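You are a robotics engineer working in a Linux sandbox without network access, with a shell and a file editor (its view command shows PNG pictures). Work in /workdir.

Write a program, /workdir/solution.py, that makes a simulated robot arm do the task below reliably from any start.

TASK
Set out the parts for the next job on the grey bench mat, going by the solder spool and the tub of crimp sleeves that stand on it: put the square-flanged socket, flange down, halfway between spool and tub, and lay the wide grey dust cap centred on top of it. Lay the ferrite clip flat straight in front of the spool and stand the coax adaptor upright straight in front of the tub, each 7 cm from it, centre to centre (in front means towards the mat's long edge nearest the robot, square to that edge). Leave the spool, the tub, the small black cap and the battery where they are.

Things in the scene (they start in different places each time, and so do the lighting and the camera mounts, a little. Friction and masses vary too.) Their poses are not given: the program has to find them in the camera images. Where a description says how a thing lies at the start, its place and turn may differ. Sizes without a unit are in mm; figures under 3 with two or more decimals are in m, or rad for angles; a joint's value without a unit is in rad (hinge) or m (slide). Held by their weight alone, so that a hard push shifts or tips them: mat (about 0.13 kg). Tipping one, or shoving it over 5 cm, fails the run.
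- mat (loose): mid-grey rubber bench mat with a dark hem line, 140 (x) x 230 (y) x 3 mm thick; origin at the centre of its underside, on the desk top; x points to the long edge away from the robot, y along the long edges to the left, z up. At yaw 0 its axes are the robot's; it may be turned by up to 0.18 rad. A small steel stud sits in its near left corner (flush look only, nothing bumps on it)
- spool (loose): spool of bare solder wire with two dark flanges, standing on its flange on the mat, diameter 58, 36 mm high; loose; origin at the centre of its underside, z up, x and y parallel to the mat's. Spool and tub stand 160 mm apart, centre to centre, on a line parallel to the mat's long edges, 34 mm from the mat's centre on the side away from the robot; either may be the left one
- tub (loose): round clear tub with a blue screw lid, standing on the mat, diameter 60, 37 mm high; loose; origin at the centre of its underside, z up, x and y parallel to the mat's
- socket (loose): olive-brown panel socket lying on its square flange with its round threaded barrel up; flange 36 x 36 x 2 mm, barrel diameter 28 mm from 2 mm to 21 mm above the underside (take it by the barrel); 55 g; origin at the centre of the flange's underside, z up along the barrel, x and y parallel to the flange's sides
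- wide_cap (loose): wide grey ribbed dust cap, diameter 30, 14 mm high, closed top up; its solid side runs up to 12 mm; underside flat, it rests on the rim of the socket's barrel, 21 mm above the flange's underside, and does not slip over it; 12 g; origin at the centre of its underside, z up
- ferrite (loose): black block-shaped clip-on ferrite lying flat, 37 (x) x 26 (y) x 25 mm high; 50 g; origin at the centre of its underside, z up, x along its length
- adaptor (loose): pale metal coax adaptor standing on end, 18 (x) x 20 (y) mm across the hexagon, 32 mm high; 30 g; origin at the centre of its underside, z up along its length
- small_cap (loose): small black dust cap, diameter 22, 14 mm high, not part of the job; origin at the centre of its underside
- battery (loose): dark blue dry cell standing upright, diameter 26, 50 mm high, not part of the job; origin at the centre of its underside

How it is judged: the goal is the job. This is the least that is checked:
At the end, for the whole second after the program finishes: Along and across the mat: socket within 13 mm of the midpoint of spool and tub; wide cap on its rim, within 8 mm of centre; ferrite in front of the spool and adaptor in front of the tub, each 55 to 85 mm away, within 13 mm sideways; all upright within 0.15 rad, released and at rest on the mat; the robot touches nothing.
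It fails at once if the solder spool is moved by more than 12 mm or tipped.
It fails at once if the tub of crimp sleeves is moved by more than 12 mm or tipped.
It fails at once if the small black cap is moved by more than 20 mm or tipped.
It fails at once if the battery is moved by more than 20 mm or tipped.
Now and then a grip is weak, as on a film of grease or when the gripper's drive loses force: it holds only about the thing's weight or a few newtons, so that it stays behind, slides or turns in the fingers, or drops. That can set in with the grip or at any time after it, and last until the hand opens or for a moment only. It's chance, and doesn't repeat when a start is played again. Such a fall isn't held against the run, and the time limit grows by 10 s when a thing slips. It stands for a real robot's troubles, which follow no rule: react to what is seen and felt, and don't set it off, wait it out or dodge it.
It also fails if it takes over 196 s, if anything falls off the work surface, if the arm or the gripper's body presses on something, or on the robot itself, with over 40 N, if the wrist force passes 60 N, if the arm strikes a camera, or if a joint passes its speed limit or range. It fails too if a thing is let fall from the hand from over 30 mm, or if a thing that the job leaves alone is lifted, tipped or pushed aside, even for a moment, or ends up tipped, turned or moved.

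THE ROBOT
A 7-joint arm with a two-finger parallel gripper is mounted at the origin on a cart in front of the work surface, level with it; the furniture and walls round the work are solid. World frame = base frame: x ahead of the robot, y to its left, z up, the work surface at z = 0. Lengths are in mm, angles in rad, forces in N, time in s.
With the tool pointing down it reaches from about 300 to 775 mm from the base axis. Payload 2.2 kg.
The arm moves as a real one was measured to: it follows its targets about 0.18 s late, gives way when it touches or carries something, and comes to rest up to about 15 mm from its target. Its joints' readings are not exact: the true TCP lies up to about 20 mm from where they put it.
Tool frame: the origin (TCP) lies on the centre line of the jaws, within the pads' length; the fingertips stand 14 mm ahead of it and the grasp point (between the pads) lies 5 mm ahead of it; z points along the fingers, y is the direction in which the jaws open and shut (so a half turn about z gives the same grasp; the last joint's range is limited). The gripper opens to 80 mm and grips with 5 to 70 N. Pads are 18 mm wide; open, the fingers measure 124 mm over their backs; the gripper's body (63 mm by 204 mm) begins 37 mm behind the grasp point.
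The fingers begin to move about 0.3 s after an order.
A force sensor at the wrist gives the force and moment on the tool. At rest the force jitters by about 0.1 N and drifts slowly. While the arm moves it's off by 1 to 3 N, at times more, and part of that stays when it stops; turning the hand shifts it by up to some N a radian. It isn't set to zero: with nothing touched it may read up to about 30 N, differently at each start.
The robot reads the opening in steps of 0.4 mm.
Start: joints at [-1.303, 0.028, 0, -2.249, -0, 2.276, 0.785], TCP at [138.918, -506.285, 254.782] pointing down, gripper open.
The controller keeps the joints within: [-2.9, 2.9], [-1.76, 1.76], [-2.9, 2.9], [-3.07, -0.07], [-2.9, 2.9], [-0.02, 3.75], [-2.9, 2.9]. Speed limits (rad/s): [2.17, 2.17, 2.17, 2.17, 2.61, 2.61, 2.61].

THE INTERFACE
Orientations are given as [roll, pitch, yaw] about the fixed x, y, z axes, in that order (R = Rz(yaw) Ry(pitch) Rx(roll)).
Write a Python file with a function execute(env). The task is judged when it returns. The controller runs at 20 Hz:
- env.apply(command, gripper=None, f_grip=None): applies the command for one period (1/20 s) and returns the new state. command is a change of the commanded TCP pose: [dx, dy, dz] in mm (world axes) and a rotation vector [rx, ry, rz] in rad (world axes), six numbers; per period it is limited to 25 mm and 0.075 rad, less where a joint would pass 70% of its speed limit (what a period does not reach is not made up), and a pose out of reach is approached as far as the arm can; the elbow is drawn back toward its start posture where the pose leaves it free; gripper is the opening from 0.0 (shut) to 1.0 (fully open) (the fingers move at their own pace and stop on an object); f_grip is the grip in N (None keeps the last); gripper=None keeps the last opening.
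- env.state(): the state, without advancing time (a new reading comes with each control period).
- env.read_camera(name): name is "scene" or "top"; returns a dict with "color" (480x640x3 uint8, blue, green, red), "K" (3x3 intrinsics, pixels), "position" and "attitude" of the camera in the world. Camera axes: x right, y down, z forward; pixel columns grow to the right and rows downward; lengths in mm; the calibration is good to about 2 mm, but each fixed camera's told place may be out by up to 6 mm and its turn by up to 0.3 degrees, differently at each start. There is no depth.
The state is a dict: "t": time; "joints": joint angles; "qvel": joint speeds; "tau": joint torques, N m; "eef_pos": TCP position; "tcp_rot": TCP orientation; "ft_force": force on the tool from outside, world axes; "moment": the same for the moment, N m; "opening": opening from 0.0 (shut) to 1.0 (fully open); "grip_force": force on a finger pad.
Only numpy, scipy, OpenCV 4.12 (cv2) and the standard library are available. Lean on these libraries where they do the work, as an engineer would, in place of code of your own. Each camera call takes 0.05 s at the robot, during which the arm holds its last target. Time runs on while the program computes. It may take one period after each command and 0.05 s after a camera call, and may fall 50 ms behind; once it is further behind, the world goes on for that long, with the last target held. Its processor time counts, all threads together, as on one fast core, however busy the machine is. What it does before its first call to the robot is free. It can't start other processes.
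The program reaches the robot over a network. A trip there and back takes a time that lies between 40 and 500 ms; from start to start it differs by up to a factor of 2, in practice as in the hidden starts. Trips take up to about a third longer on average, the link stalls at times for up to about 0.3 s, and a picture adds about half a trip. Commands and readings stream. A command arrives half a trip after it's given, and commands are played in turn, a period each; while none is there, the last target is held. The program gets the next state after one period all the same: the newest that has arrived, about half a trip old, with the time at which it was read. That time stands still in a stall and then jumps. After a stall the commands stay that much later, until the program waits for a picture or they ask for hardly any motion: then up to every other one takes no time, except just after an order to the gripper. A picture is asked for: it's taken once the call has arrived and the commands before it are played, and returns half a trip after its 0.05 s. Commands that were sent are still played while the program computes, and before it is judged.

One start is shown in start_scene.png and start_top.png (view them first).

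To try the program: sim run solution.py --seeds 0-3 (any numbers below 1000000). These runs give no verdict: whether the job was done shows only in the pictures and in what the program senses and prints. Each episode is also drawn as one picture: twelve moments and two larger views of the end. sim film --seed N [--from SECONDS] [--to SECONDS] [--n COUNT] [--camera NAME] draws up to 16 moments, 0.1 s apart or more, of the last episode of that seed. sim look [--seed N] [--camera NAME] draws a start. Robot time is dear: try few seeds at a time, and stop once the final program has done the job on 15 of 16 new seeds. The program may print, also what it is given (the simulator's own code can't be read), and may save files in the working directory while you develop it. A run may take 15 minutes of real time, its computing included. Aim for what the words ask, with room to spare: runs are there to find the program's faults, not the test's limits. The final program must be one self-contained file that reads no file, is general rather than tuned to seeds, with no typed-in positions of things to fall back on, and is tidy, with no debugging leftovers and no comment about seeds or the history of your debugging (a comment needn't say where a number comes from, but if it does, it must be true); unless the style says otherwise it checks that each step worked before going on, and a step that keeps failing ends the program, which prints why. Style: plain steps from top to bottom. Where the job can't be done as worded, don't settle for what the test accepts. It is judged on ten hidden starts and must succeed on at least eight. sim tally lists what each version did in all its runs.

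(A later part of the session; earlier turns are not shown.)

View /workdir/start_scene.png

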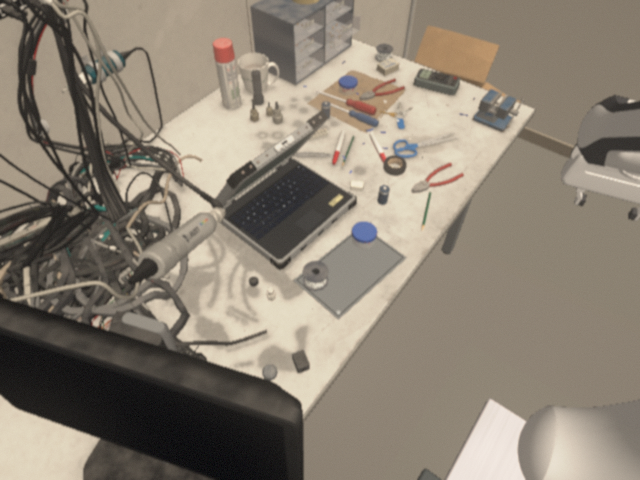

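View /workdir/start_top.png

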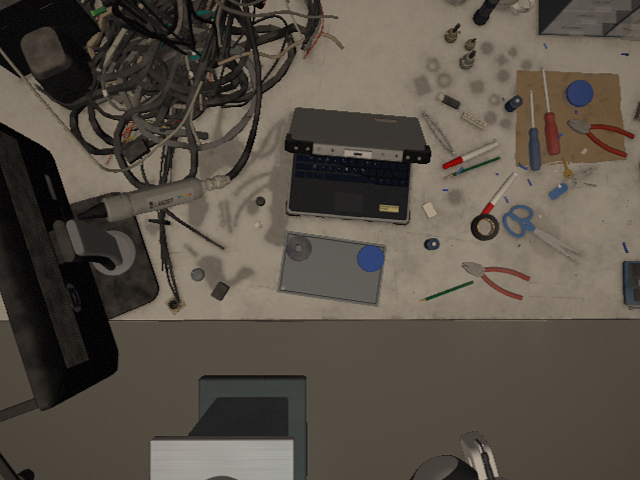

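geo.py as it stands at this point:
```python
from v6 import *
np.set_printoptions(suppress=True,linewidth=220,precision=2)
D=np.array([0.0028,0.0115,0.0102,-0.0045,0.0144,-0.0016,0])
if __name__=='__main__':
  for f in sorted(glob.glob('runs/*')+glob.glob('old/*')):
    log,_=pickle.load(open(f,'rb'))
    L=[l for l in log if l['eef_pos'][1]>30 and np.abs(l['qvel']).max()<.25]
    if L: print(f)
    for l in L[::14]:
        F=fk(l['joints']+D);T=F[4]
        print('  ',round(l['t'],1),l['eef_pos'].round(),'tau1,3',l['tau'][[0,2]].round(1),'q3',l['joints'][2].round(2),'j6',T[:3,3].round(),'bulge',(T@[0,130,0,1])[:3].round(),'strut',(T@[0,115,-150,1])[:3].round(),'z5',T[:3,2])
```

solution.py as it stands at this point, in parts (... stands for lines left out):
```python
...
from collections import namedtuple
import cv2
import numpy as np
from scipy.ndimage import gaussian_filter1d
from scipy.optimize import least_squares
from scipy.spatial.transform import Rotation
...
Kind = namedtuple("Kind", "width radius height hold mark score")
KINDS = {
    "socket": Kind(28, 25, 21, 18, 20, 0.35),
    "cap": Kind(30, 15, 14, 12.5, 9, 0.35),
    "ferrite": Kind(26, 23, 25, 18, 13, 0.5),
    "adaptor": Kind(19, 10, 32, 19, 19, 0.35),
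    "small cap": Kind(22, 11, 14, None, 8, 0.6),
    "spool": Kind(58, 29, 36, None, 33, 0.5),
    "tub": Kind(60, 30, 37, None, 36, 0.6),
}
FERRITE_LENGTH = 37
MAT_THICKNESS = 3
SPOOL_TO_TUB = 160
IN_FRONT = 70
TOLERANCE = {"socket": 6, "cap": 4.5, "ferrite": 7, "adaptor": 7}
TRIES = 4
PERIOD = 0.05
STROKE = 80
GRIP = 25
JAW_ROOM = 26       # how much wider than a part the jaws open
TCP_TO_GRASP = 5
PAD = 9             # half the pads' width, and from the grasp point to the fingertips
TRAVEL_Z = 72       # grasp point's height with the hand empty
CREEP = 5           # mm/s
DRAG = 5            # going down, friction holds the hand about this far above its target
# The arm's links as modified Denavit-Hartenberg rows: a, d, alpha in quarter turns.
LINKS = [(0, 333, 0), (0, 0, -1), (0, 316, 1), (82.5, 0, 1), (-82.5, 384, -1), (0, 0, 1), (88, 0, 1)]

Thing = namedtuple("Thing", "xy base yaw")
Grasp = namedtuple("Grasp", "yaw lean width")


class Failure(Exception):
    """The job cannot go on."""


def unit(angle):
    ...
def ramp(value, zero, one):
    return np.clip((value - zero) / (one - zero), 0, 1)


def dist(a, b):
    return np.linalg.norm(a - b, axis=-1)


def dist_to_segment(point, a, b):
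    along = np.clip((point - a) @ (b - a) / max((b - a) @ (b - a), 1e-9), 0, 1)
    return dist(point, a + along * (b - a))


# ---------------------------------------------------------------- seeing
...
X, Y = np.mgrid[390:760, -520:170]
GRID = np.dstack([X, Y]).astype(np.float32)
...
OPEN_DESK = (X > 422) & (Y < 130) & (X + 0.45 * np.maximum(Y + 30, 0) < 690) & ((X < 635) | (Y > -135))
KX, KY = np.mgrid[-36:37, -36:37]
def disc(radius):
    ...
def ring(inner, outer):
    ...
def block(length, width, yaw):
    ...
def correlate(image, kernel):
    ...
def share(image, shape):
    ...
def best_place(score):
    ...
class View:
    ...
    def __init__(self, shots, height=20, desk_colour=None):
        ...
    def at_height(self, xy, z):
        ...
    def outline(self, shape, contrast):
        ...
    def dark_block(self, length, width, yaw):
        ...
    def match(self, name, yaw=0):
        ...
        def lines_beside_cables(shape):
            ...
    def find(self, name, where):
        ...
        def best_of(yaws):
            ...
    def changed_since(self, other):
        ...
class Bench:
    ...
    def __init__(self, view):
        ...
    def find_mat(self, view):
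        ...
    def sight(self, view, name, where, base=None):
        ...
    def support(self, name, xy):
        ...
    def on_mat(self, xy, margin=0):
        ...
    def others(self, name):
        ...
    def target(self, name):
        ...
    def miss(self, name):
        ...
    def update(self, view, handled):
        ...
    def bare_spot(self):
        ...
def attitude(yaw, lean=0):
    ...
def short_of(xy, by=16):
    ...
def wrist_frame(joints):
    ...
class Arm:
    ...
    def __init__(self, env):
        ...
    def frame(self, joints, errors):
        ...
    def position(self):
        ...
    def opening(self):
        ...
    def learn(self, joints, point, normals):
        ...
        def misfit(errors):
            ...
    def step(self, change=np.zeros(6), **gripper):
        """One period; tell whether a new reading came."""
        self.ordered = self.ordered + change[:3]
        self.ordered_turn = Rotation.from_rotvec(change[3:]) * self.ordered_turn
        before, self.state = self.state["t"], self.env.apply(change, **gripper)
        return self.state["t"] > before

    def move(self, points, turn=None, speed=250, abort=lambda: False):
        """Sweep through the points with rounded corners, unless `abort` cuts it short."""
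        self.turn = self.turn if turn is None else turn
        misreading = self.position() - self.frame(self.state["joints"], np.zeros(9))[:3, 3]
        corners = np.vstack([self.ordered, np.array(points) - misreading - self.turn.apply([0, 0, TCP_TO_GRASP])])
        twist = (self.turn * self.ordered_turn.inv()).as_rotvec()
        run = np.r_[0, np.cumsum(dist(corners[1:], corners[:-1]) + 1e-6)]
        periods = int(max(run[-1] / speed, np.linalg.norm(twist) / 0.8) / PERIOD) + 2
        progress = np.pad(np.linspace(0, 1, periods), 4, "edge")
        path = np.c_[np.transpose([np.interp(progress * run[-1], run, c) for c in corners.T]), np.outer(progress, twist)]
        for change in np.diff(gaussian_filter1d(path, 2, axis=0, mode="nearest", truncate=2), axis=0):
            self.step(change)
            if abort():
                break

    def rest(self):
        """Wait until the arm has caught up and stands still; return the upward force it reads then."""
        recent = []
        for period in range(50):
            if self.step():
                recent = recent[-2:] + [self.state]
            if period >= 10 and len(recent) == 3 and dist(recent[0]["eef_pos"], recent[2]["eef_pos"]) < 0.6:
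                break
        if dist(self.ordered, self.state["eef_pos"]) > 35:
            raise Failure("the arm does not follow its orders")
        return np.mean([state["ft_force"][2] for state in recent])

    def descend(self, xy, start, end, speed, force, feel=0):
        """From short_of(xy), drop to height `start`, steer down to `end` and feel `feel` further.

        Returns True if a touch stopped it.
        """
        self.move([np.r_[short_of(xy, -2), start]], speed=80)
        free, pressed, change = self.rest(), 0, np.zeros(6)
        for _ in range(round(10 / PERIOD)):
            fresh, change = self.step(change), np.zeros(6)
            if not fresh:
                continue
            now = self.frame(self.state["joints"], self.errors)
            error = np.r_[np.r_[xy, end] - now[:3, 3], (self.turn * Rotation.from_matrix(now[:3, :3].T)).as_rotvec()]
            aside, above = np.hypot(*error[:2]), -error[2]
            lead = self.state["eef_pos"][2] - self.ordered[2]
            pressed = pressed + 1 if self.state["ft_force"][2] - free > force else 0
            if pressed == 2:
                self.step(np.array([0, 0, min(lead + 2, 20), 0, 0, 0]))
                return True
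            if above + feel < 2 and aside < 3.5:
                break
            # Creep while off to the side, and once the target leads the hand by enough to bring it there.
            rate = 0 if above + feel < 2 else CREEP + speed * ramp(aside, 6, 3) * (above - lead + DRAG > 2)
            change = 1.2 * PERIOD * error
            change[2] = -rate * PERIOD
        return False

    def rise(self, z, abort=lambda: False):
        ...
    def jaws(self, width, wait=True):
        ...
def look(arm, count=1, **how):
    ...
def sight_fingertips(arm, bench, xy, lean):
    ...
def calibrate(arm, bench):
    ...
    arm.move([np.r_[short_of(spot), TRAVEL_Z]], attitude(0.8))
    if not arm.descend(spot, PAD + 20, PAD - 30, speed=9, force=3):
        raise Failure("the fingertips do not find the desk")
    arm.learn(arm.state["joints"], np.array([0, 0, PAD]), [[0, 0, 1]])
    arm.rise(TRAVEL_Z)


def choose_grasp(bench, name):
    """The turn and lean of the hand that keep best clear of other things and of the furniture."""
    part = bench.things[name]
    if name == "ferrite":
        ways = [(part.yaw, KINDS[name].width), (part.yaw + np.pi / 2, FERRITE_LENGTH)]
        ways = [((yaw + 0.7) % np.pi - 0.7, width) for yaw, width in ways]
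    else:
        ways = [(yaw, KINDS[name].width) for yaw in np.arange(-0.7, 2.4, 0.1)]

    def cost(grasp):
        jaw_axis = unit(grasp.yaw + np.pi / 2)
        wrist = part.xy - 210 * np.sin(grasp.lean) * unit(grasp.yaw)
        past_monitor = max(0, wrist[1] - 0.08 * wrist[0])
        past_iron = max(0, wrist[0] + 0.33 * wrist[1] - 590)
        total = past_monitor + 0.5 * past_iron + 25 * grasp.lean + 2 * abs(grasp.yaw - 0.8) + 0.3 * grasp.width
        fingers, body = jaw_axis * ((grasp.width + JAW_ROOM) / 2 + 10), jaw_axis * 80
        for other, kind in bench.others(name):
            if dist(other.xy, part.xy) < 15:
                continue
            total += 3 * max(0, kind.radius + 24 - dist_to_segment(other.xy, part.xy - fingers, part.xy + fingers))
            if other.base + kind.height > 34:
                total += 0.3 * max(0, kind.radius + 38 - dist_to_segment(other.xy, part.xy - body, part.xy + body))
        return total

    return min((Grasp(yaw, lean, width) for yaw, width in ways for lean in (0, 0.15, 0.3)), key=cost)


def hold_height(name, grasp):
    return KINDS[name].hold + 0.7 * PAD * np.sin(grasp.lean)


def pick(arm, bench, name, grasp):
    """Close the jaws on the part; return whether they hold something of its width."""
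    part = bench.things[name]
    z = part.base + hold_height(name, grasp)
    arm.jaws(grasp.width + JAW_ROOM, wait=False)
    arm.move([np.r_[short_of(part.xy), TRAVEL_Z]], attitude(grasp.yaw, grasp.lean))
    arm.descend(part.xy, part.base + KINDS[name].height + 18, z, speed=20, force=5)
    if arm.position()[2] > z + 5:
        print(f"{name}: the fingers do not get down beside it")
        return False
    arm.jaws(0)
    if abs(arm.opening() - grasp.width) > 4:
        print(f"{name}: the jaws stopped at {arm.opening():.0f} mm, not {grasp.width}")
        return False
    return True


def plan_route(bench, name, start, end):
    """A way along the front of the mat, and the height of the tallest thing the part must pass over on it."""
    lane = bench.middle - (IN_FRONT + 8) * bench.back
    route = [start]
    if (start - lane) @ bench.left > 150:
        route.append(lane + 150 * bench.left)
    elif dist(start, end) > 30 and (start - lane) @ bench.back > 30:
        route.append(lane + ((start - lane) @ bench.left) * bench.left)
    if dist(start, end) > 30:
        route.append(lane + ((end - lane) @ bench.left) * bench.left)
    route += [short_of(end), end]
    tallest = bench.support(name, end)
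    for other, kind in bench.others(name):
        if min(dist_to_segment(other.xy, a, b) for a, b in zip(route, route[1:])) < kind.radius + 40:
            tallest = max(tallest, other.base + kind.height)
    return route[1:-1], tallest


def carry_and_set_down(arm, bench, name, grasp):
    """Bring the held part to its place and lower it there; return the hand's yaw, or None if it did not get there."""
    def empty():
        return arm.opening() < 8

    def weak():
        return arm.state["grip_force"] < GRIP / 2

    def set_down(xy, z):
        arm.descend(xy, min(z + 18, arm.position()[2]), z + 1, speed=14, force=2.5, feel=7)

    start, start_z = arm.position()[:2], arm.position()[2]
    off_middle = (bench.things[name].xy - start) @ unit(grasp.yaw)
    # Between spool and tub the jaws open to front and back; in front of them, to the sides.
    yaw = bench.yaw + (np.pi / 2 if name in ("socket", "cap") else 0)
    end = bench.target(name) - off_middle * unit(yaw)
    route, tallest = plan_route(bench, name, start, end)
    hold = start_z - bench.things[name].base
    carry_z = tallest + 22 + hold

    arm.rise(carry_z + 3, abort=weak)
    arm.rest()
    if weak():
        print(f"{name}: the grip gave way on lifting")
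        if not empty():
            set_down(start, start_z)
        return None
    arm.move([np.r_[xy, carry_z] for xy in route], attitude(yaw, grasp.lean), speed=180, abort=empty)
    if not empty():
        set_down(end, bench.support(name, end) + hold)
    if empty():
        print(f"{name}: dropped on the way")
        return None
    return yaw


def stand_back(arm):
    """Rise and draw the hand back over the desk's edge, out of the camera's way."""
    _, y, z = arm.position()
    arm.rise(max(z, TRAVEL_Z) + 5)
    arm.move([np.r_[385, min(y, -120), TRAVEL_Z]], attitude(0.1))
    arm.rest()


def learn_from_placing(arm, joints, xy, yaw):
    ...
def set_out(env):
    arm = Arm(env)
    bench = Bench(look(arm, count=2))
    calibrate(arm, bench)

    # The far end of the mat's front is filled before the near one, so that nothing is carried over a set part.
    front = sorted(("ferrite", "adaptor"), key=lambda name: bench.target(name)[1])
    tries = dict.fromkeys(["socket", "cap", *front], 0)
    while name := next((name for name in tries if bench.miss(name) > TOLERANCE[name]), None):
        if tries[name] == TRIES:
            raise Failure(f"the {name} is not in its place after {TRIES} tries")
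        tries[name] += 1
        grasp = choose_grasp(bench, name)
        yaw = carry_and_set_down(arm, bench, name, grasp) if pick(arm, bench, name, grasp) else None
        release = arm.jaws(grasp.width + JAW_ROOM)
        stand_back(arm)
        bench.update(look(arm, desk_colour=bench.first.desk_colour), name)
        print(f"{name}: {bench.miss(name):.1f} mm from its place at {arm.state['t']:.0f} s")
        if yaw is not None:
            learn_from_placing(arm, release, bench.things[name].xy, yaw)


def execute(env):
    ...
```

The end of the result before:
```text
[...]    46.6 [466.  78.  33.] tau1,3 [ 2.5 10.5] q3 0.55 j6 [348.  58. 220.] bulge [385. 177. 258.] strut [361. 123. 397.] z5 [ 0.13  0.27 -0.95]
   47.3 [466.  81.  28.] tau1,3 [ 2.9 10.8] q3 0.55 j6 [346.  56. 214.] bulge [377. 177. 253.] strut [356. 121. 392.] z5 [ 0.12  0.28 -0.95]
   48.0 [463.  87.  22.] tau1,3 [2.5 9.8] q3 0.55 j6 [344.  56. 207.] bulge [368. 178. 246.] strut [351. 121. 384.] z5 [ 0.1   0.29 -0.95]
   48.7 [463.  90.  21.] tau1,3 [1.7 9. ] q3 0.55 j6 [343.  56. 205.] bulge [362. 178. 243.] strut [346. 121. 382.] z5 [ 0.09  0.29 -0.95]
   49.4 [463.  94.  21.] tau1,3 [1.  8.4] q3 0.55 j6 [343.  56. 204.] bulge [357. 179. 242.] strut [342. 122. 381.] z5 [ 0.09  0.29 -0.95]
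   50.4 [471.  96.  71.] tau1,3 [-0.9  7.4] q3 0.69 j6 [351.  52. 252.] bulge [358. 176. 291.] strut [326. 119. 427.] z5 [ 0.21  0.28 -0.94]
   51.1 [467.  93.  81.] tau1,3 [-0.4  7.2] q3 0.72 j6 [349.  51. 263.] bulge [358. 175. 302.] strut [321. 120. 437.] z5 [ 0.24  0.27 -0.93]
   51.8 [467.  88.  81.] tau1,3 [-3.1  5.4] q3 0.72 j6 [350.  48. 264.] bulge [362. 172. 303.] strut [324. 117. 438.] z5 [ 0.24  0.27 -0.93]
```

```bash
cd /workdir; cat > geo2.py <<'E'
from geo import *
import solution as S
from scipy.optimize import least_squares
SP=np.array([[0,80,0,50],[0,95,-50,35],[0,85,-110,32],[0,50,-180,45]],float)
n=np.array([.32,-.947]);t=np.array([.947,.32])
def clear(q,C=np.array([350,176.])):
    T=fk(q)[4];P=SP[:,:3]@T[:3,:3].T+T[:3,3]
    a=(P[:,:2]-C)@n;b=-(P[:,:2]-C)@t;c=P[:,2]-440
    v=np.c_[a,b,c];return (np.linalg.norm(np.maximum(v,0),axis=1)+np.minimum(v.max(1),0)-SP[:,3]).min()
def ik(p,R,q3):
    def f(x):
        q=np.insert(x,2,q3);T=fk(q)[-1]
        return np.r_[T[:3,3]+210.6*T[:3,2]-p,200*(T[:3,2]-R[:,2]),1e-3*x[5]]
    r=least_squares(f,[np.arctan2(p[1],p[0])-q3,.5,-2.3,.2,2.6,0]);return np.insert(r.x,2,q3)
if __name__=='__main__':
  for f,a,b in[('runs/1799220847524915572.pkl',77.3,88),('runs/1799220856840703415.pkl',42.5,52),('runs/1799220842210422931.pkl',42,48)]:
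    log,_=pickle.load(open(f,'rb'));print([(round(float(l['tau'][0]),1),round(clear(l['joints']+D))) for l in log if a<l['t']<b][::10])
  for p in [(440,20),(450,60),(450,100),(520,60),(520,105),(590,60),(590,118)]:
    print(p)
    for lean in (0,.2,.35,.5,.6):
        print('   ',lean,[(yaw,[round(clear(ik(np.r_[p,25],S.attitude(yaw,lean).as_matrix(),q3))) for q3 in (0.1,.35,.6)]) for yaw in ((.8,1.2,1.57,2.,2.35) if lean else (0,))])
E
python3 geo2.py
```

```text
[(0.3, 48), (3.2, -2), (4.6, -2), (4.5, -1), (4.0, -1), (3.5, -1), (4.7, -2), (6.6, -3), (8.3, -4), (9.3, -5), (9.8, -6), (10.0, -6), (9.2, -6), (8.0, -5), (7.2, -5), (6.7, -4), (2.5, -4), (-0.2, -2), (-0.4, -2), (-0.4, -2), (-0.9, 27), (-0.8, 90)]
[(0.1, 28), (2.2, 1), (2.8, 1), (1.8, 0), (0.9, 0), (0.8, 0), (1.4, 0), (2.0, -1), (2.5, -1), (2.8, -2), (2.7, -3), (2.5, -4), (1.8, -5), (1.3, -5), (0.8, -6), (-0.6, -5), (-0.7, -1), (-0.6, -1), (0.3, -1)]
[(-0.1, 3), (0.5, 4), (0.5, 6), (0.2, 6), (0.1, 5), (0.1, 5), (-0.1, 6), (-0.7, 6), (-1.0, 5), (-1.0, 7), (-1.0, 10), (-0.8, 9)]
(440, 20)
    0 [(0, [44, 78, 103])]
    0.2 [(0.8, [36, 28, 35]), (1.2, [44, 41, 109]), (1.57, [50, 52, 84]), (2.0, [53, 59, 80]), (2.35, [52, 61, 79])]
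    0.35 [(0.8, [91, 173, 70]), (1.2, [90, 84, 73]), (1.57, [89, 85, 83]), (2.0, [87, 87, 93]), (2.35, [80, 85, 94])]
    0.5 [(0.8, [130, 151, 115]), (1.2, [129, 132, 126]), (1.57, [130, 126, 120]), (2.0, [123, 122, 124]), (2.35, [111, 115, 121])]
    0.6 [(0.8, [153, 175, 193]), (1.2, [152, 161, 157]), (1.57, [152, 153, 147]), (2.0, [147, 147, 147]), (2.35, [131, 135, 141])]
(450, 60)
    0 [(0, [12, 44, 70])]
    0.2 [(0.8, [-4, 65, 122]), (1.2, [7, 9, 85]), (1.57, [15, 20, 57]), (2.0, [20, 28, 50]), (2.35, [20, 30, 49])]
    0.35 [(0.8, [203, 102, 24]), (1.2, [51, 46, 36]), (1.57, [52, 49, 49]), (2.0, [52, 54, 62]), (2.35, [47, 53, 64])]
    0.5 [(0.8, [97, 118, 73]), (1.2, [95, 96, 91]), (1.57, [94, 90, 85]), (2.0, [88, 88, 90]), (2.35, [78, 81, 89])]
    0.6 [(0.8, [120, 144, 93]), (1.2, [118, 126, 123]), (1.57, [120, 117, 112]), (2.0, [112, 112, 113]), (2.35, [98, 102, 108])]
(450, 100)
    0 [(0, [-18, 15, 39])]
    0.2 [(0.8, [-45, 61, 96]), (1.2, [-31, -24, 64]), (1.57, [-22, -14, 31]), (2.0, [-16, -6, 19]), (2.35, [-15, -3, 17])]
    0.35 [(0.8, [128, 55, -15]), (1.2, [10, 6, -3]), (1.57, [13, 11, 12]), (2.0, [14, 17, 26]), (2.35, [11, 17, 30])]
    0.5 [(0.8, [110, 80, 40]), (1.2, [59, 58, 54]), (1.57, [55, 51, 47]), (2.0, [50, 50, 53]), (2.35, [41, 45, 53])]
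    0.6 [(0.8, [87, 93, 60]), (1.2, [84, 89, 88]), (1.57, [82, 79, 74]), (2.0, [74, 74, 75]), (2.35, [61, 65, 72])]
(520, 60)
    0 [(0, [23, 47, 68])]
    0.2 [(0.8, [16, 45, 90]), (1.2, [30, 41, 75]), (1.57, [39, 49, 72]), (2.0, [45, 55, 73]), (2.35, [44, 56, 73])]
    0.35 [(0.8, [48, 39, 35]), (1.2, [61, 56, 63]), (1.57, [71, 70, 78]), (2.0, [75, 79, 90]), (2.35, [70, 79, 90])]
    0.5 [(0.8, [96, 106, 61]), (1.2, [104, 99, 90]), (1.57, [110, 106, 104]), (2.0, [110, 112, 117]), (2.35, [100, 107, 116])]
    0.6 [(0.8, [120, 143, 83]), (1.2, [125, 130, 122]), (1.57, [133, 132, 128]), (2.0, [134, 135, 138]), (2.35, [120, 127, 134])]
(520, 105)
    0 [(0, [-11, 12, 34])]
    0.2 [(0.8, [-24, 17, 61]), (1.2, [-11, 6, 45]), (1.57, [-1, 11, 39]), (2.0, [5, 17, 38]), (2.35, [6, 18, 37])]
    0.35 [(0.8, [2, -7, -7]), (1.2, [17, 13, 31]), (1.57, [28, 28, 40]), (2.0, [34, 39, 51]), (2.35, [31, 39, 52])]
    0.5 [(0.8, [59, 83, 12]), (1.2, [60, 56, 47]), (1.57, [66, 63, 61]), (2.0, [68, 70, 76]), (2.35, [60, 66, 76])]
    0.6 [(0.8, [118, 82, 33]), (1.2, [88, 87, 81]), (1.57, [92, 89, 85]), (2.0, [92, 92, 96]), (2.35, [81, 86, 94])]
(590, 60)
    0 [(0, [42, 63, 81])]
    0.2 [(0.8, [43, 65, 96]), (1.2, [55, 68, 93]), (1.57, [63, 75, 94]), (2.0, [68, 80, 96]), (2.35, [66, 80, 95])]
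    0.35 [(0.8, [56, 53, 105]), (1.2, [78, 78, 93]), (1.57, [93, 95, 106]), (2.0, [98, 105, 116]), (2.35, [93, 104, 115])]
    0.5 [(0.8, [98, 93, 72]), (1.2, [115, 110, 104]), (1.57, [128, 126, 128]), (2.0, [132, 136, 143]), (2.35, [122, 132, 141])]
    0.6 [(0.8, [121, 133, 121]), (1.2, [135, 137, 128]), (1.57, [147, 150, 149]), (2.0, [152, 159, 163]), (2.35, [142, 152, 160])]
(590, 118)
    0 [(0, [-3, 17, 36])]
    0.2 [(0.8, [-5, 23, 55]), (1.2, [4, 22, 50]), (1.57, [13, 27, 49]), (2.0, [19, 31, 49]), (2.35, [18, 31, 47])]
    0.35 [(0.8, [-2, 6, 72]), (1.2, [23, 25, 49]), (1.57, [38, 43, 57]), (2.0, [47, 53, 66]), (2.35, [43, 53, 66])]
    0.5 [(0.8, [41, 35, 13]), (1.2, [58, 53, 49]), (1.57, [72, 71, 75]), (2.0, [79, 83, 91]), (2.35, [72, 80, 90])]
    0.6 [(0.8, [74, 80, 38]), (1.2, [85, 81, 72]), (1.57, [97, 95, 94]), (2.0, [102, 105, 111]), (2.35, [92, 100, 108])]
```

```bash
cd /workdir; python3 - <<'E'
s=open('solution.py').read()
def rep(a,b):
    global s
    assert s.count(a)==1,a
    s=s.replace(a,b)
def between(a,b,new):
    global s
    i=s.index(a);j=s.index(b,i);s=s[:i]+new+s[j:]
between("def choose_grasp","def pick(",'''def hold_height(name, grasp):
    return KINDS[name].hold + 0.7 * PAD * np.sin(grasp.lean)


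def choose_grasp(bench, name):
    """The turn and lean of the hand that keep best clear of the other things and of the furniture."""
    part = bench.things[name]
    if name == "ferrite":
        ways = [(part.yaw, KINDS[name].width), (part.yaw + np.pi / 2, FERRITE_LENGTH)]
        ways = [((yaw + 0.5) % np.pi - 0.5, width) for yaw, width in ways]
    else:
        ways = [(yaw, KINDS[name].width) for yaw in np.arange(-0.5, 2.6, 0.15)]
    neighbours = [(other, kind) for other, kind in bench.others(name) if 15 < dist(other.xy, part.xy) < 170]

    def cost(grasp):
        jaw_axis, back = unit(grasp.yaw + np.pi / 2), -np.sin(grasp.lean) * unit(grasp.yaw)
        wrist = part.xy + 210 * back
        # The forearm bulges out to the left of the wrist, and further when the hand leans.
        forearm_room = room_to(MONITOR, wrist) - (158 if grasp.lean else 140)
        body_room = room_to(MONITOR, part.xy) - 102 * abs(jaw_axis @ MONITOR[1])
        total = 3 * max(0, 30 - forearm_room) + max(0, 55 - body_room) + 0.5 * max(0, 85 - room_to(IRON, wrist))
        total += 30 * grasp.lean + 2 * abs(grasp.yaw - 0.8) + 0.3 * grasp.width

        fingers, body = jaw_axis * ((grasp.width + JAW_ROOM) / 2 + 10), jaw_axis * 80
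        body_xy = part.xy + 37 * back
        body_z = part.base + hold_height(name, grasp) + 37 * np.cos(grasp.lean) - 32 * np.sin(grasp.lean)
        for other, kind in neighbours:
            total += 3 * max(0, kind.radius + 24 - dist_to_segment(other.xy, part.xy - fingers, part.xy + fingers))
            under_body = kind.radius + 38 - dist_to_segment(other.xy, body_xy - body, body_xy + body)
            total += 2 * max(0, under_body) * ramp(body_z - other.base - kind.height, 14, 0)
        return total

    return min((Grasp(yaw, lean, width) for yaw, width in ways for lean in np.arange(0, 0.61, 0.05)), key=cost)


''')
rep("\nThing = namedtuple",'''# Fixed furniture that the arm keeps away from, each as a point of its face and the direction away from it.
MONITOR = np.array([[350, 176], [0.32, -0.95]])
IRON = np.array([[692, -52], [-0.95, -0.32]])

Thing = namedtuple''')
rep("def dist_to_segment",'''def room_to(face, xy):
    return (xy - face[0]) @ face[1]


def dist_to_segment''')
rep("    end = bench.target(name) - off_middle * unit(yaw)\n","    # As it lands the hand slides outward a little.\n    end = short_of(bench.target(name), 2) - off_middle * unit(yaw)\n")
rep('''        periods = int(max(run[-1] / speed, np.linalg.norm(twist) / 0.8) / PERIOD) + 2''','''        periods = int(max(run[-1] / speed, np.linalg.norm(twist) / spin) / PERIOD) + 2''')
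rep("speed=250, abort","speed=250, spin=0.8, abort")
rep("speed=180, abort=empty","speed=180, spin=0.8 - 0.6 * grasp.lean, abort=empty")
rep("    arm.move([np.r_[385, min(y, -120), TRAVEL_Z]], attitude(0.1))","    arm.move([np.r_[385, min(y, -120), TRAVEL_Z]], attitude(0.1), spin=0.8 - 0.6 * grasp.lean)")
rep("def stand_back(arm):","def stand_back(arm, grasp):");rep("stand_back(arm)\n","stand_back(arm, grasp)\n")
rep('''        if dist(self.ordered, self.state["eef_pos"]) > 35:
            raise Failure("the arm does not follow its orders")
''','''        self.check_free()
''')
rep("    def rest(self):",'''    def check_free(self):
        """The arm is soft: at rest or creeping, being far beside its target means that it leans on something."""
        if dist(self.ordered[:2], self.state["eef_pos"][:2]) > 30:
            raise Failure("the arm is held back by something")

    def rest(self):''')
rep("            now = self.frame(self.state","            self.check_free()\n            now = self.frame(self.state")
open('solution.py','w').write(s)
E
cat > chk.py <<'E'
from geo2 import *
import sys
for f in sys.argv[1:]:
    log,_=pickle.load(open(f,'rb'));t=np.array([l['t'] for l in log])
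    c=[(clear(l['joints']+D),l['t']) for l in log[::2] if l['eef_pos'][1]>-60]
    st=[l for l in log if np.abs(l['qvel']).max()<.08]
    lead=[np.linalg.norm((l['c'][:3]+log[0]['eef_pos']-l['eef_pos'])[:2]) for l,m in zip(log[8:],log) if np.linalg.norm(l['c'][:3]-m['c'][:3])<8]
    j=np.array([l['joints'] for l in log]);g=np.array([l['grip_force'] for l in log]);o=np.array([l['opening']*80 for l in log])
    print(f,'monitor',np.round(min(c),1),'tau1',max(abs(l['tau'][0]) for l in st).round(1),'lead',np.percentile(lead,[90,99]).round(),'q5',j[:,4].min().round(1),j[:,4].max().round(1),'q6',j[:,5].max().round(2),'q7',j[:,6].min().round(1),'weak',np.unique(t[(g>.2)&(g<12)&(o>8)].round()))
E
cat > p4.py <<'E'
from geo2 import *
A=pickle.load(open('all.pkl','rb'))
for i,d in enumerate(A[1:],1):
    b=S.Bench(S.View(d['top'][:2]))
    for n in S.TOLERANCE:
        g=S.choose_grasp(b,n);p=b.things[n].xy
        c=min(clear(ik(np.r_[S.short_of(p,8),z],S.attitude(g.yaw,g.lean).as_matrix(),q3)) for q3 in(.1,.35,.6) for z in (20,72)) if p[1]>0 else 99
        if g.lean>0 or c<30: print(i,'seed',i+90 if i>9 else i,n,p.round(),np.round(g,2),round(c))
E
python3 p4.py
```

```text
1 seed 1 adaptor [451.  35.] [ 1.15  0.15 19.  ] 18
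2 seed 2 socket [458.  52.] [ 1.45  0.2  28.  ] 22
2 seed 2 ferrite [546.  98.] [ 1.47  0.3  37.  ] 27
3 seed 3 socket [532.  97.] [ 1.45  0.3  28.  ] 23
4 seed 4 adaptor [456.  43.] [ 1.45  0.15 19.  ] 19
5 seed 5 adaptor [596. -19.] [ 0.85  0.05 19.  ] 99
6 seed 6 cap [498.  95.] [ 1.45  0.35 30.  ] 25
7 seed 7 cap [454.  85.] [ 1.6   0.35 30.  ] 25
8 seed 8 ferrite [454.  95.] [ 2.62  0.55 26.  ] 41
9 seed 9 adaptor [670. -53.] [ 0.4  0.3 19. ] 99
10 seed 100 ferrite [633. -98.] [ 0.52  0.1  26.  ] 99
11 seed 101 socket [567.  64.] [ 0.85  0.   28.  ] 28
11 seed 101 ferrite [455.  83.] [ 2.31  0.35 37.  ] 27
12 seed 102 socket [481.  53.] [ 1.6   0.15 28.  ] 22
12 seed 102 cap [643. -71.] [ 0.4   0.15 30.  ] 99
12 seed 102 adaptor [435. 113.] [ 1.9  0.5 19. ] 33
14 seed 104 cap [495.  44.] [ 0.85  0.   30.  ] 22
14 seed 104 adaptor [662. -86.] [ 0.7   0.25 19.  ] 99
15 seed 105 adaptor [436.  77.] [ 1.6   0.35 19.  ] 26
16 seed 106 socket [583.  83.] [ 1.   0.2 28. ] 24
17 seed 107 cap [586.  13.] [ 0.85  0.05 30.  ] 75
17 seed 107 adaptor [653. -66.] [ 0.85  0.25 19.  ] 99
18 seed 108 ferrite [587. 100.] [ 1.67  0.2  37.  ] 28
18 seed 108 adaptor [ 639. -101.] [ 0.7  0.1 19. ] 99
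19 seed 109 socket [493.  39.] [ 0.85  0.   28.  ] 25
20 seed 110 cap [612. -14.] [ 0.55  0.1  30.  ] 99
20 seed 110 adaptor [443.  29.] [ 0.85  0.   19.  ] 29
21 seed 111 ferrite [452.  63.] [ 2.41  0.3  37.  ] 33
22 seed 112 socket [604.  11.] [ 0.55  0.1  28.  ] 80
22 seed 112 cap [485.  50.] [ 1.75  0.15 30.  ] 28
24 seed 114 adaptor [597. -21.] [ 1.3   0.05 19.  ] 99
25 seed 115 socket [581.  35.] [ 0.85  0.05 28.  ] 56
26 seed 116 cap [481.  36.] [ 0.85  0.   30.  ] 26
26 seed 116 ferrite [536.  95.] [ 1.31  0.3  37.  ] 22
27 seed 117 cap [459.  85.] [ 1.75  0.35 30.  ] 30
29 seed 119 ferrite [560.  69.] [ 1.1  0.  26. ] 22
30 seed 120 socket [492.  83.] [ 1.45  0.3  28.  ] 24
30 seed 120 adaptor [606.  34.] [ 0.55  0.15 19.  ] 61
31 seed 121 ferrite [470.  69.] [ 1.52  0.25 37.  ] 22
31 seed 121 adaptor [605. -49.] [ 1.3   0.05 19.  ] 99
32 seed 122 ferrite [529.  67.] [-0.21  0.   26.  ] 15
32 seed 122 adaptor [469.  74.] [ 2.35  0.3  19.  ] 30
33 seed 123 ferrite [474.  61.] [ 1.1  0.3 37. ] 24
33 seed 123 adaptor [522.  91.] [ 1.15  0.35 19.  ] 22
34 seed 124 socket [562.  98.] [ 1.45  0.25 28.  ] 23
35 seed 125 cap [651. -53.] [ 0.7   0.25 30.  ] 99
35 seed 125 ferrite [490.  62.] [ 1.31  0.25 37.  ] 28
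36 seed 126 adaptor [659. -65.] [ 0.55  0.25 19.  ] 99
37 seed 127 ferrite [456.  66.] [ 2.36  0.3  37.  ] 33
39 seed 129 socket [640. -37.] [ 0.55  0.2  28.  ] 99
40 seed 130 ferrite [626. -32.] [-0.1   0.15 26.  ] 99
41 seed 131 cap [638. -71.] [ 0.25  0.15 30.  ] 99
41 seed 131 adaptor [439.  63.] [ 1.45  0.3  19.  ] 25
42 seed 132 cap [461.  88.] [ 1.6   0.35 30.  ] 25
43 seed 133 cap [600. -12.] [ 0.7   0.05 30.  ] 99
44 seed 134 cap [553. 110.] [ 1.75  0.3  30.  ] 26
44 seed 134 ferrite [601. -38.] [-0.21  0.05 26.  ] 99
45 seed 135 cap [622. -48.] [ 0.1  0.1 30. ] 99
46 seed 136 socket [617. -70.] [ 0.85  0.05 28.  ] 99
46 seed 136 ferrite [497.  69.] [ 1.99  0.2  37.  ] 26
47 seed 137 cap [604. -16.] [ 0.1   0.05 30.  ] 99
50 seed 140 socket [458.  37.] [ 1.15  0.15 28.  ] 19
51 seed 141 cap [618.  16.] [ 0.7  0.2 30. ] 84
52 seed 142 adaptor [558. 111.] [ 1.75  0.3  19.  ] 27
53 seed 143 ferrite [535.  97.] [ 1.21  0.35 37.  ] 24
53 seed 143 adaptor [474.  47.] [ 1.3   0.15 19.  ] 19
54 seed 144 ferrite [615. -31.] [ 0.21  0.1  26.  ] 99
55 seed 145 ferrite [572.  81.] [ 0.62  0.45 26.  ] 21
55 seed 145 adaptor [495.  93.] [ 1.9  0.3 19. ] 24
56 seed 146 socket [503.  46.] [ 0.85  0.   28.  ] 23
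57 seed 147 adaptor [590.  49.] [ 0.55  0.1  19.  ] 46
58 seed 148 cap [560.  60.] [ 0.4  0.  30. ] 30
58 seed 148 ferrite [499.  72.] [ 1.21  0.3  37.  ] 27
59 seed 149 socket [477.  84.] [ 1.75  0.3  28.  ] 25
59 seed 149 ferrite [592.  88.] [ 1.1   0.25 37.  ] 30
61 seed 151 cap [466.  47.] [ 1.45  0.15 30.  ] 19
62 seed 152 ferrite [455.  42.] [ 1.99  0.15 37.  ] 26
62 seed 152 adaptor [661. -90.] [ 0.4  0.2 19. ] 99
63 seed 153 socket [478.  39.] [ 0.85  0.   28.  ] 23
65 seed 155 socket [557.  76.] [ 1.45  0.15 28.  ] 28
66 seed 156 socket [520.  71.] [ 1.3  0.2 28. ] 21
67 seed 157 ferrite [447. 100.] [ 1.21  0.55 37.  ] 57
68 seed 158 ferrite [472.  74.] [ 1.73  0.3  37.  ] 32
69 seed 159 adaptor [596.  71.] [ 0.85  0.2  19.  ] 35
70 seed 160 socket [498.  72.] [ 1.15  0.3  28.  ] 24
70 seed 160 ferrite [444.  32.] [ 1.   0.2 26. ] 23
70 seed 160 adaptor [565.  64.] [ 0.55  0.   19.  ] 28
71 seed 161 cap [461.  70.] [ 1.75  0.25 30.  ] 21
73 seed 163 socket [498.  67.] [ 1.75  0.2  28.  ] 26
74 seed 164 adaptor [605. -10.] [ 0.85  0.1  19.  ] 99
75 seed 165 socket [448.  54.] [ 1.75  0.2  28.  ] 21
75 seed 165 ferrite [540.  87.] [ 0.84  0.45 26.  ] 27
76 seed 166 socket [506.  85.] [ 1.75  0.25 28.  ] 23
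76 seed 166 adaptor [583.  23.] [ 0.85  0.05 19.  ] 66
77 seed 167 cap [599.   7.] [ 0.55  0.1  30.  ] 81
78 seed 168 adaptor [439.  33.] [ 1.6   0.15 19.  ] 25
```

```bash
cd /workdir; sed -i 's/max(0, 30 - forearm_room)/max(0, 42 - forearm_room)/' solution.py; cat solution.py tail.py > dev.py; mv runs/* old; for s in 102 157 9 149; do sim run dev.py --seeds $s > out_$s.txt & done; wait; cat out_{102,157,9,149}.txt | grep -v jaws; python3 chk.py runs/*
```

```text
seed 102: ran (104.82 s, 2.22 s of it while the program computed)
  peaks (forces smoothed over 0.04 s; joint_speed as a share of its limit): {'wrist_N': 7.41, 'joint_speed': 0.55}
  printed:
       t15.1-19.1 descend [540. -24. -21.] err [ 0.3 -0.8 32.5] touch True
       t20.3 cal [-1.3 13.9 11.7 -0.3 13.8 -4.6  0. ] [2.9 3.5]
       socket [1.6, 0.25, 28.0]
       t21.8-25.1 descend [487.6  62.4  19.6] err [-0.3  0.1  1.4] touch False
       t30.1-34.5 descend [ 582.7 -241.3   22.2] err [ 0.4 -2.8 -0.9] touch True
       seen [-0.8 -1.3] [0.97] mat [-0.  0.]
    socket: 1.5 mm from its place at 41 s
       cap [0.4, 0.2, 30.0]
       t42.5-46.1 descend [649.9 -62.   13.8] err [-0.2 -0.5  1.8] touch False
       t51.4-55.4 descend [ 581.9 -242.2   36.9] err [ 1.7 -0.6 -1.2] touch True
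       seen [0.7 0.5] [0.93] mat [-0.  0.]
    cap: 0.8 mm from its place at 61 s
       ferrite [0.1, 0.0, 26.0]
       t62.8-66.7 descend [589.  -71.9  18. ] err [-0.2 -1.2  1.2] touch False
       t71.3-75.3 descend [ 507.5 -315.8   20.2] err [ 1.4 -0.6 -0.9] touch True
       seen [0.2 0.6] [0.95] mat [-0. -0.]
    ferrite: 0.7 mm from its place at 80 s
       adaptor [1.9, 0.6, 19.0]
       t83.2-86.8 descend [441.3 122.5  22.6] err [0.  0.4 1.5] touch False
       t94.2-98.0 descend [ 518.9 -157.    25.1] err [ 1.4 -0.8 -2.6] touch True
       seen [4.8 1. ] [0.45] mat [-0. -0.]
    adaptor: 4.9 mm from its place at 103 s
    Done: all four parts are seen in their places.
    runs/1799221267697582053.pkl [0.94, 0.89, 0.93, 0.97, 0.95, 0.55, 0.97, 0.92, 0.95, 0.93, 0.94, 0.89, 0.97, 0.94, 0.89, 0.93, 0.94, 0.89, 0.95, 0.94, 0.89, 0.45]
seed 102 drawn, picture: /workdir/pics/film_29_102.png
1 run
seed 157: ran (95.78 s, 2.15 s of it while the program computed)
  peaks (forces smoothed over 0.04 s; joint_speed as a share of its limit): {'wrist_N': 7.67, 'joint_speed': 0.59}
  printed:
       t14.5-18.3 descend [517. -33. -21.] err [ 0.1 -0.5 33.2] touch True
       t19.4 cal [-4.7 13.9  7.5 -0.5 13.3 -3.7  0. ] [-0.9 -3.9]
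       socket [0.85, 0.0, 28.0]
       t20.2-23.6 descend [556.6 -96.6  18. ] err [-0.5 -0.2  1.3] touch False
       t27.9-31.7 descend [ 553.6 -251.8   20.8] err [ 0.9 -1.  -0.9] touch True
       seen [-0.  -0.2] [0.96] mat [ 0. -0.]
    socket: 0.2 mm from its place at 37 s
       cap [0.85, 0.0, 30.0]
       t38.5-41.8 descend [457.3 -38.9  12.5] err [-0.6  0.   1.6] touch False
       t46.5-50.5 descend [ 553.5 -252.2   35.4] err [ 1.2 -0.9 -0.7] touch True
       seen [0.2 1. ] [0.9] mat [-0.  0.]
    cap: 1.0 mm from its place at 56 s
       ferrite [1.21, 0.6, 37.0]
       t57.9-61.0 descend [448.2  97.6  21.6] err [-0.8 -0.2  1.7] touch False
       t67.0-70.9 descend [ 476.1 -323.3   22. ] err [ 0.6 -1.5 -0.5] touch True
       seen [ 3.2 -0.5] [0.94] mat [-0.  0.]
    ferrite: 3.2 mm from its place at 76 s
       adaptor [0.85, 0.0, 19.0]
       t78.5-82.1 descend [560.7  26.   19. ] err [-0.2 -0.4  1. ] touch False
       t86.2-90.1 descend [ 492.9 -164.9   21. ] err [ 0.9 -0.4 -1.2] touch True
       seen [ 2.1 -1.6] [0.45] mat [0. 0.]
    adaptor: 2.7 mm from its place at 94 s
    Done: all four parts are seen in their places.
    runs/1799221253872703965.pkl [0.96, 0.87, 0.81, 0.96, 0.98, 0.65, 0.97, 0.95, 0.94, 0.96, 0.96, 0.87, 0.96, 0.96, 0.88, 0.9, 0.96, 0.87, 0.94, 0.96, 0.87, 0.45]
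seed 157 drawn, picture: /workdir/pics/film_30_157.png
1 run
seed 9: ran (101.74 s, 2.23 s of it while the program computed)
  peaks (forces smoothed over 0.04 s; joint_speed as a share of its limit): {'wrist_N': 7.05, 'joint_speed': 0.52}
  printed:
       t15.2-19.4 descend [549. -84. -21.] err [ 0.3 -0.7 32.2] touch True
       t20.6 cal [-1.5 13.2  9.9 -2.5 14.  -2.1 -0. ] [3.4 2.8]
       socket [0.85, 0.0, 28.0]
       t21.4-24.9 descend [536.4 -14.   18. ] err [-0.1 -0.5  1.8] touch False
       t29.7-33.9 descend [ 554.6 -243.1   19.5] err [ 1.4 -1.4 -0.8] touch True
       seen [ 0.1 -0.6] [0.97] mat [0. 0.]
    socket: 0.6 mm from its place at 40 s
       cap [1.3, 0.0, 30.0]
       t41.8-45.4 descend [489.8 -73.5  12.5] err [-0.2 -0.4  1.2] touch False
       t50.1-54.3 descend [ 554.8 -244.8   35.1] err [ 1.6 -1.  -0.8] touch True
       seen [0.  0.4] [0.88] mat [0. 0.]
    cap: 0.4 mm from its place at 60 s
       adaptor [0.4, 0.3, 19.0]
       t62.0-65.9 descend [669.9 -52.6  20.9] err [ 0.2 -0.2  1.4] touch False
       t71.3-75.8 descend [ 493.9 -329.6   22.1] err [ 1.2 -1.  -1.2] touch True
       seen [-3.7 -0.7] [0.6] mat [0. 0.]
    adaptor: 3.7 mm from its place at 80 s
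       ferrite [0.79, 0.0, 26.0]
       t82.2-85.8 descend [459.3  15.7  18. ] err [-0.1 -0.2  2. ] touch False
       t90.0-94.9 descend [ 478.  -171.1   20.3] err [ 1.3 -1.  -5.1] touch False
       seen [-0.9  1.3] [0.51] mat [ 3.7 -7.2]
    ferrite: 1.6 mm from its place at 99 s
    Done: all four parts are seen in their places.
    runs/1799221274980612252.pkl [0.91, 0.94, 0.96, 0.95, 0.97, 0.55, 0.46, 0.93, 0.95, 0.94, 0.91, 0.94, 0.97, 0.91, 0.94, 0.88, 0.91, 0.94, 0.6, 0.92, 0.93, 0.9, 0.9, 0.51]
seed 9 drawn, picture: /workdir/pics/film_27_9.png
1 run
seed 149: ran (104.01 s, 2.31 s of it while the program computed)
  peaks (forces smoothed over 0.04 s; joint_speed as a share of its limit): {'wrist_N': 7.27, 'joint_speed': 0.57}
  printed:
       t15.5-19.5 descend [521.  16. -21.] err [ 0.3 -0.2 32. ] touch True
       t20.7 cal [-4.3 11.2  9.2 -6.6 14.4 -0.4  0. ] [-5.8  1.5]
       socket [1.6, 0.4, 28.0]
       t22.3-25.5 descend [472.2  89.   20.5] err [-0.4 -0.1  1.6] touch False
       t31.3-35.8 descend [ 552.4 -274.5   22.8] err [ 0.7 -0.6 -1. ] touch True
       seen [0.4 0.3] [0.96] mat [-0. -0.]
    socket: 0.5 mm from its place at 42 s
       cap [0.85, 0.0, 30.0]
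       t44.3-47.9 descend [579.5   2.8  12.5] err [-0.3 -0.4  1.2] touch False
       t53.3-57.5 descend [ 552.7 -274.5   35.3] err [ 1.4 -1.3 -1. ] touch True
       seen [-0.2  0.8] [0.86] mat [-0. -0.]
    cap: 0.8 mm from its place at 63 s
       ferrite [1.1, 0.35, 37.0]
       t65.3-69.0 descend [586.9  92.6  20.2] err [0.  0.1 1.3] touch False
       t74.6-79.3 descend [ 490.1 -359.6   23.3] err [ 2.6 -1.9 -0.9] touch True
       seen [ 2.2 -0.1] [0.94] mat [-0. -0.]
    ferrite: 2.2 mm from its place at 84 s
       adaptor [0.85, 0.0, 19.0]
       t86.7-90.3 descend [449.7 -43.8  19. ] err [-0.   0.1  1.3] touch False
       t94.1-98.1 descend [ 476.7 -201.2   21.1] err [ 1.5 -0.8 -1.1] touch True
       seen [-0.8  0.7] [0.58] mat [-0.  0.]
    adaptor: 1.0 mm from its place at 102 s
    Done: all four parts are seen in their places.
    runs/1799221268483485945.pkl [0.92, 0.91, 0.94, 0.97, 0.9, 0.68, 0.97, 0.95, 0.94, 0.98, 0.92, 0.92, 0.96, 0.92, 0.92, 0.86, 0.92, 0.92, 0.94, 0.92, 0.91, 0.58]
seed 149 drawn, picture: /workdir/pics/film_28_149.png
1 run
runs/1799221253872703965.pkl monitor [40.8 78.9] tau1 2.2 lead [11. 15.] q5 -1.0 2.0 q6 2.94 q7 -1.9 weak [91.]
runs/1799221267697582053.pkl monitor [39.8 25. ] tau1 2.0 lead [11. 18.] q5 -0.9 2.3 q6 2.94 q7 -1.7 weak [35. 56. 68. 76. 88.]
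runs/1799221268483485945.pkl monitor [35.9 22.4] tau1 2.2 lead [12. 25.] q5 -0.9 0.8 q6 3.06 q7 -1.7 weak [26. 49. 58. 99.]
runs/1799221274980612252.pkl monitor [38. 89.] tau1 2.2 lead [11. 22.] q5 -1.0 0.7 q6 3.19 q7 -1.6 weak [76. 96. 97.]
```

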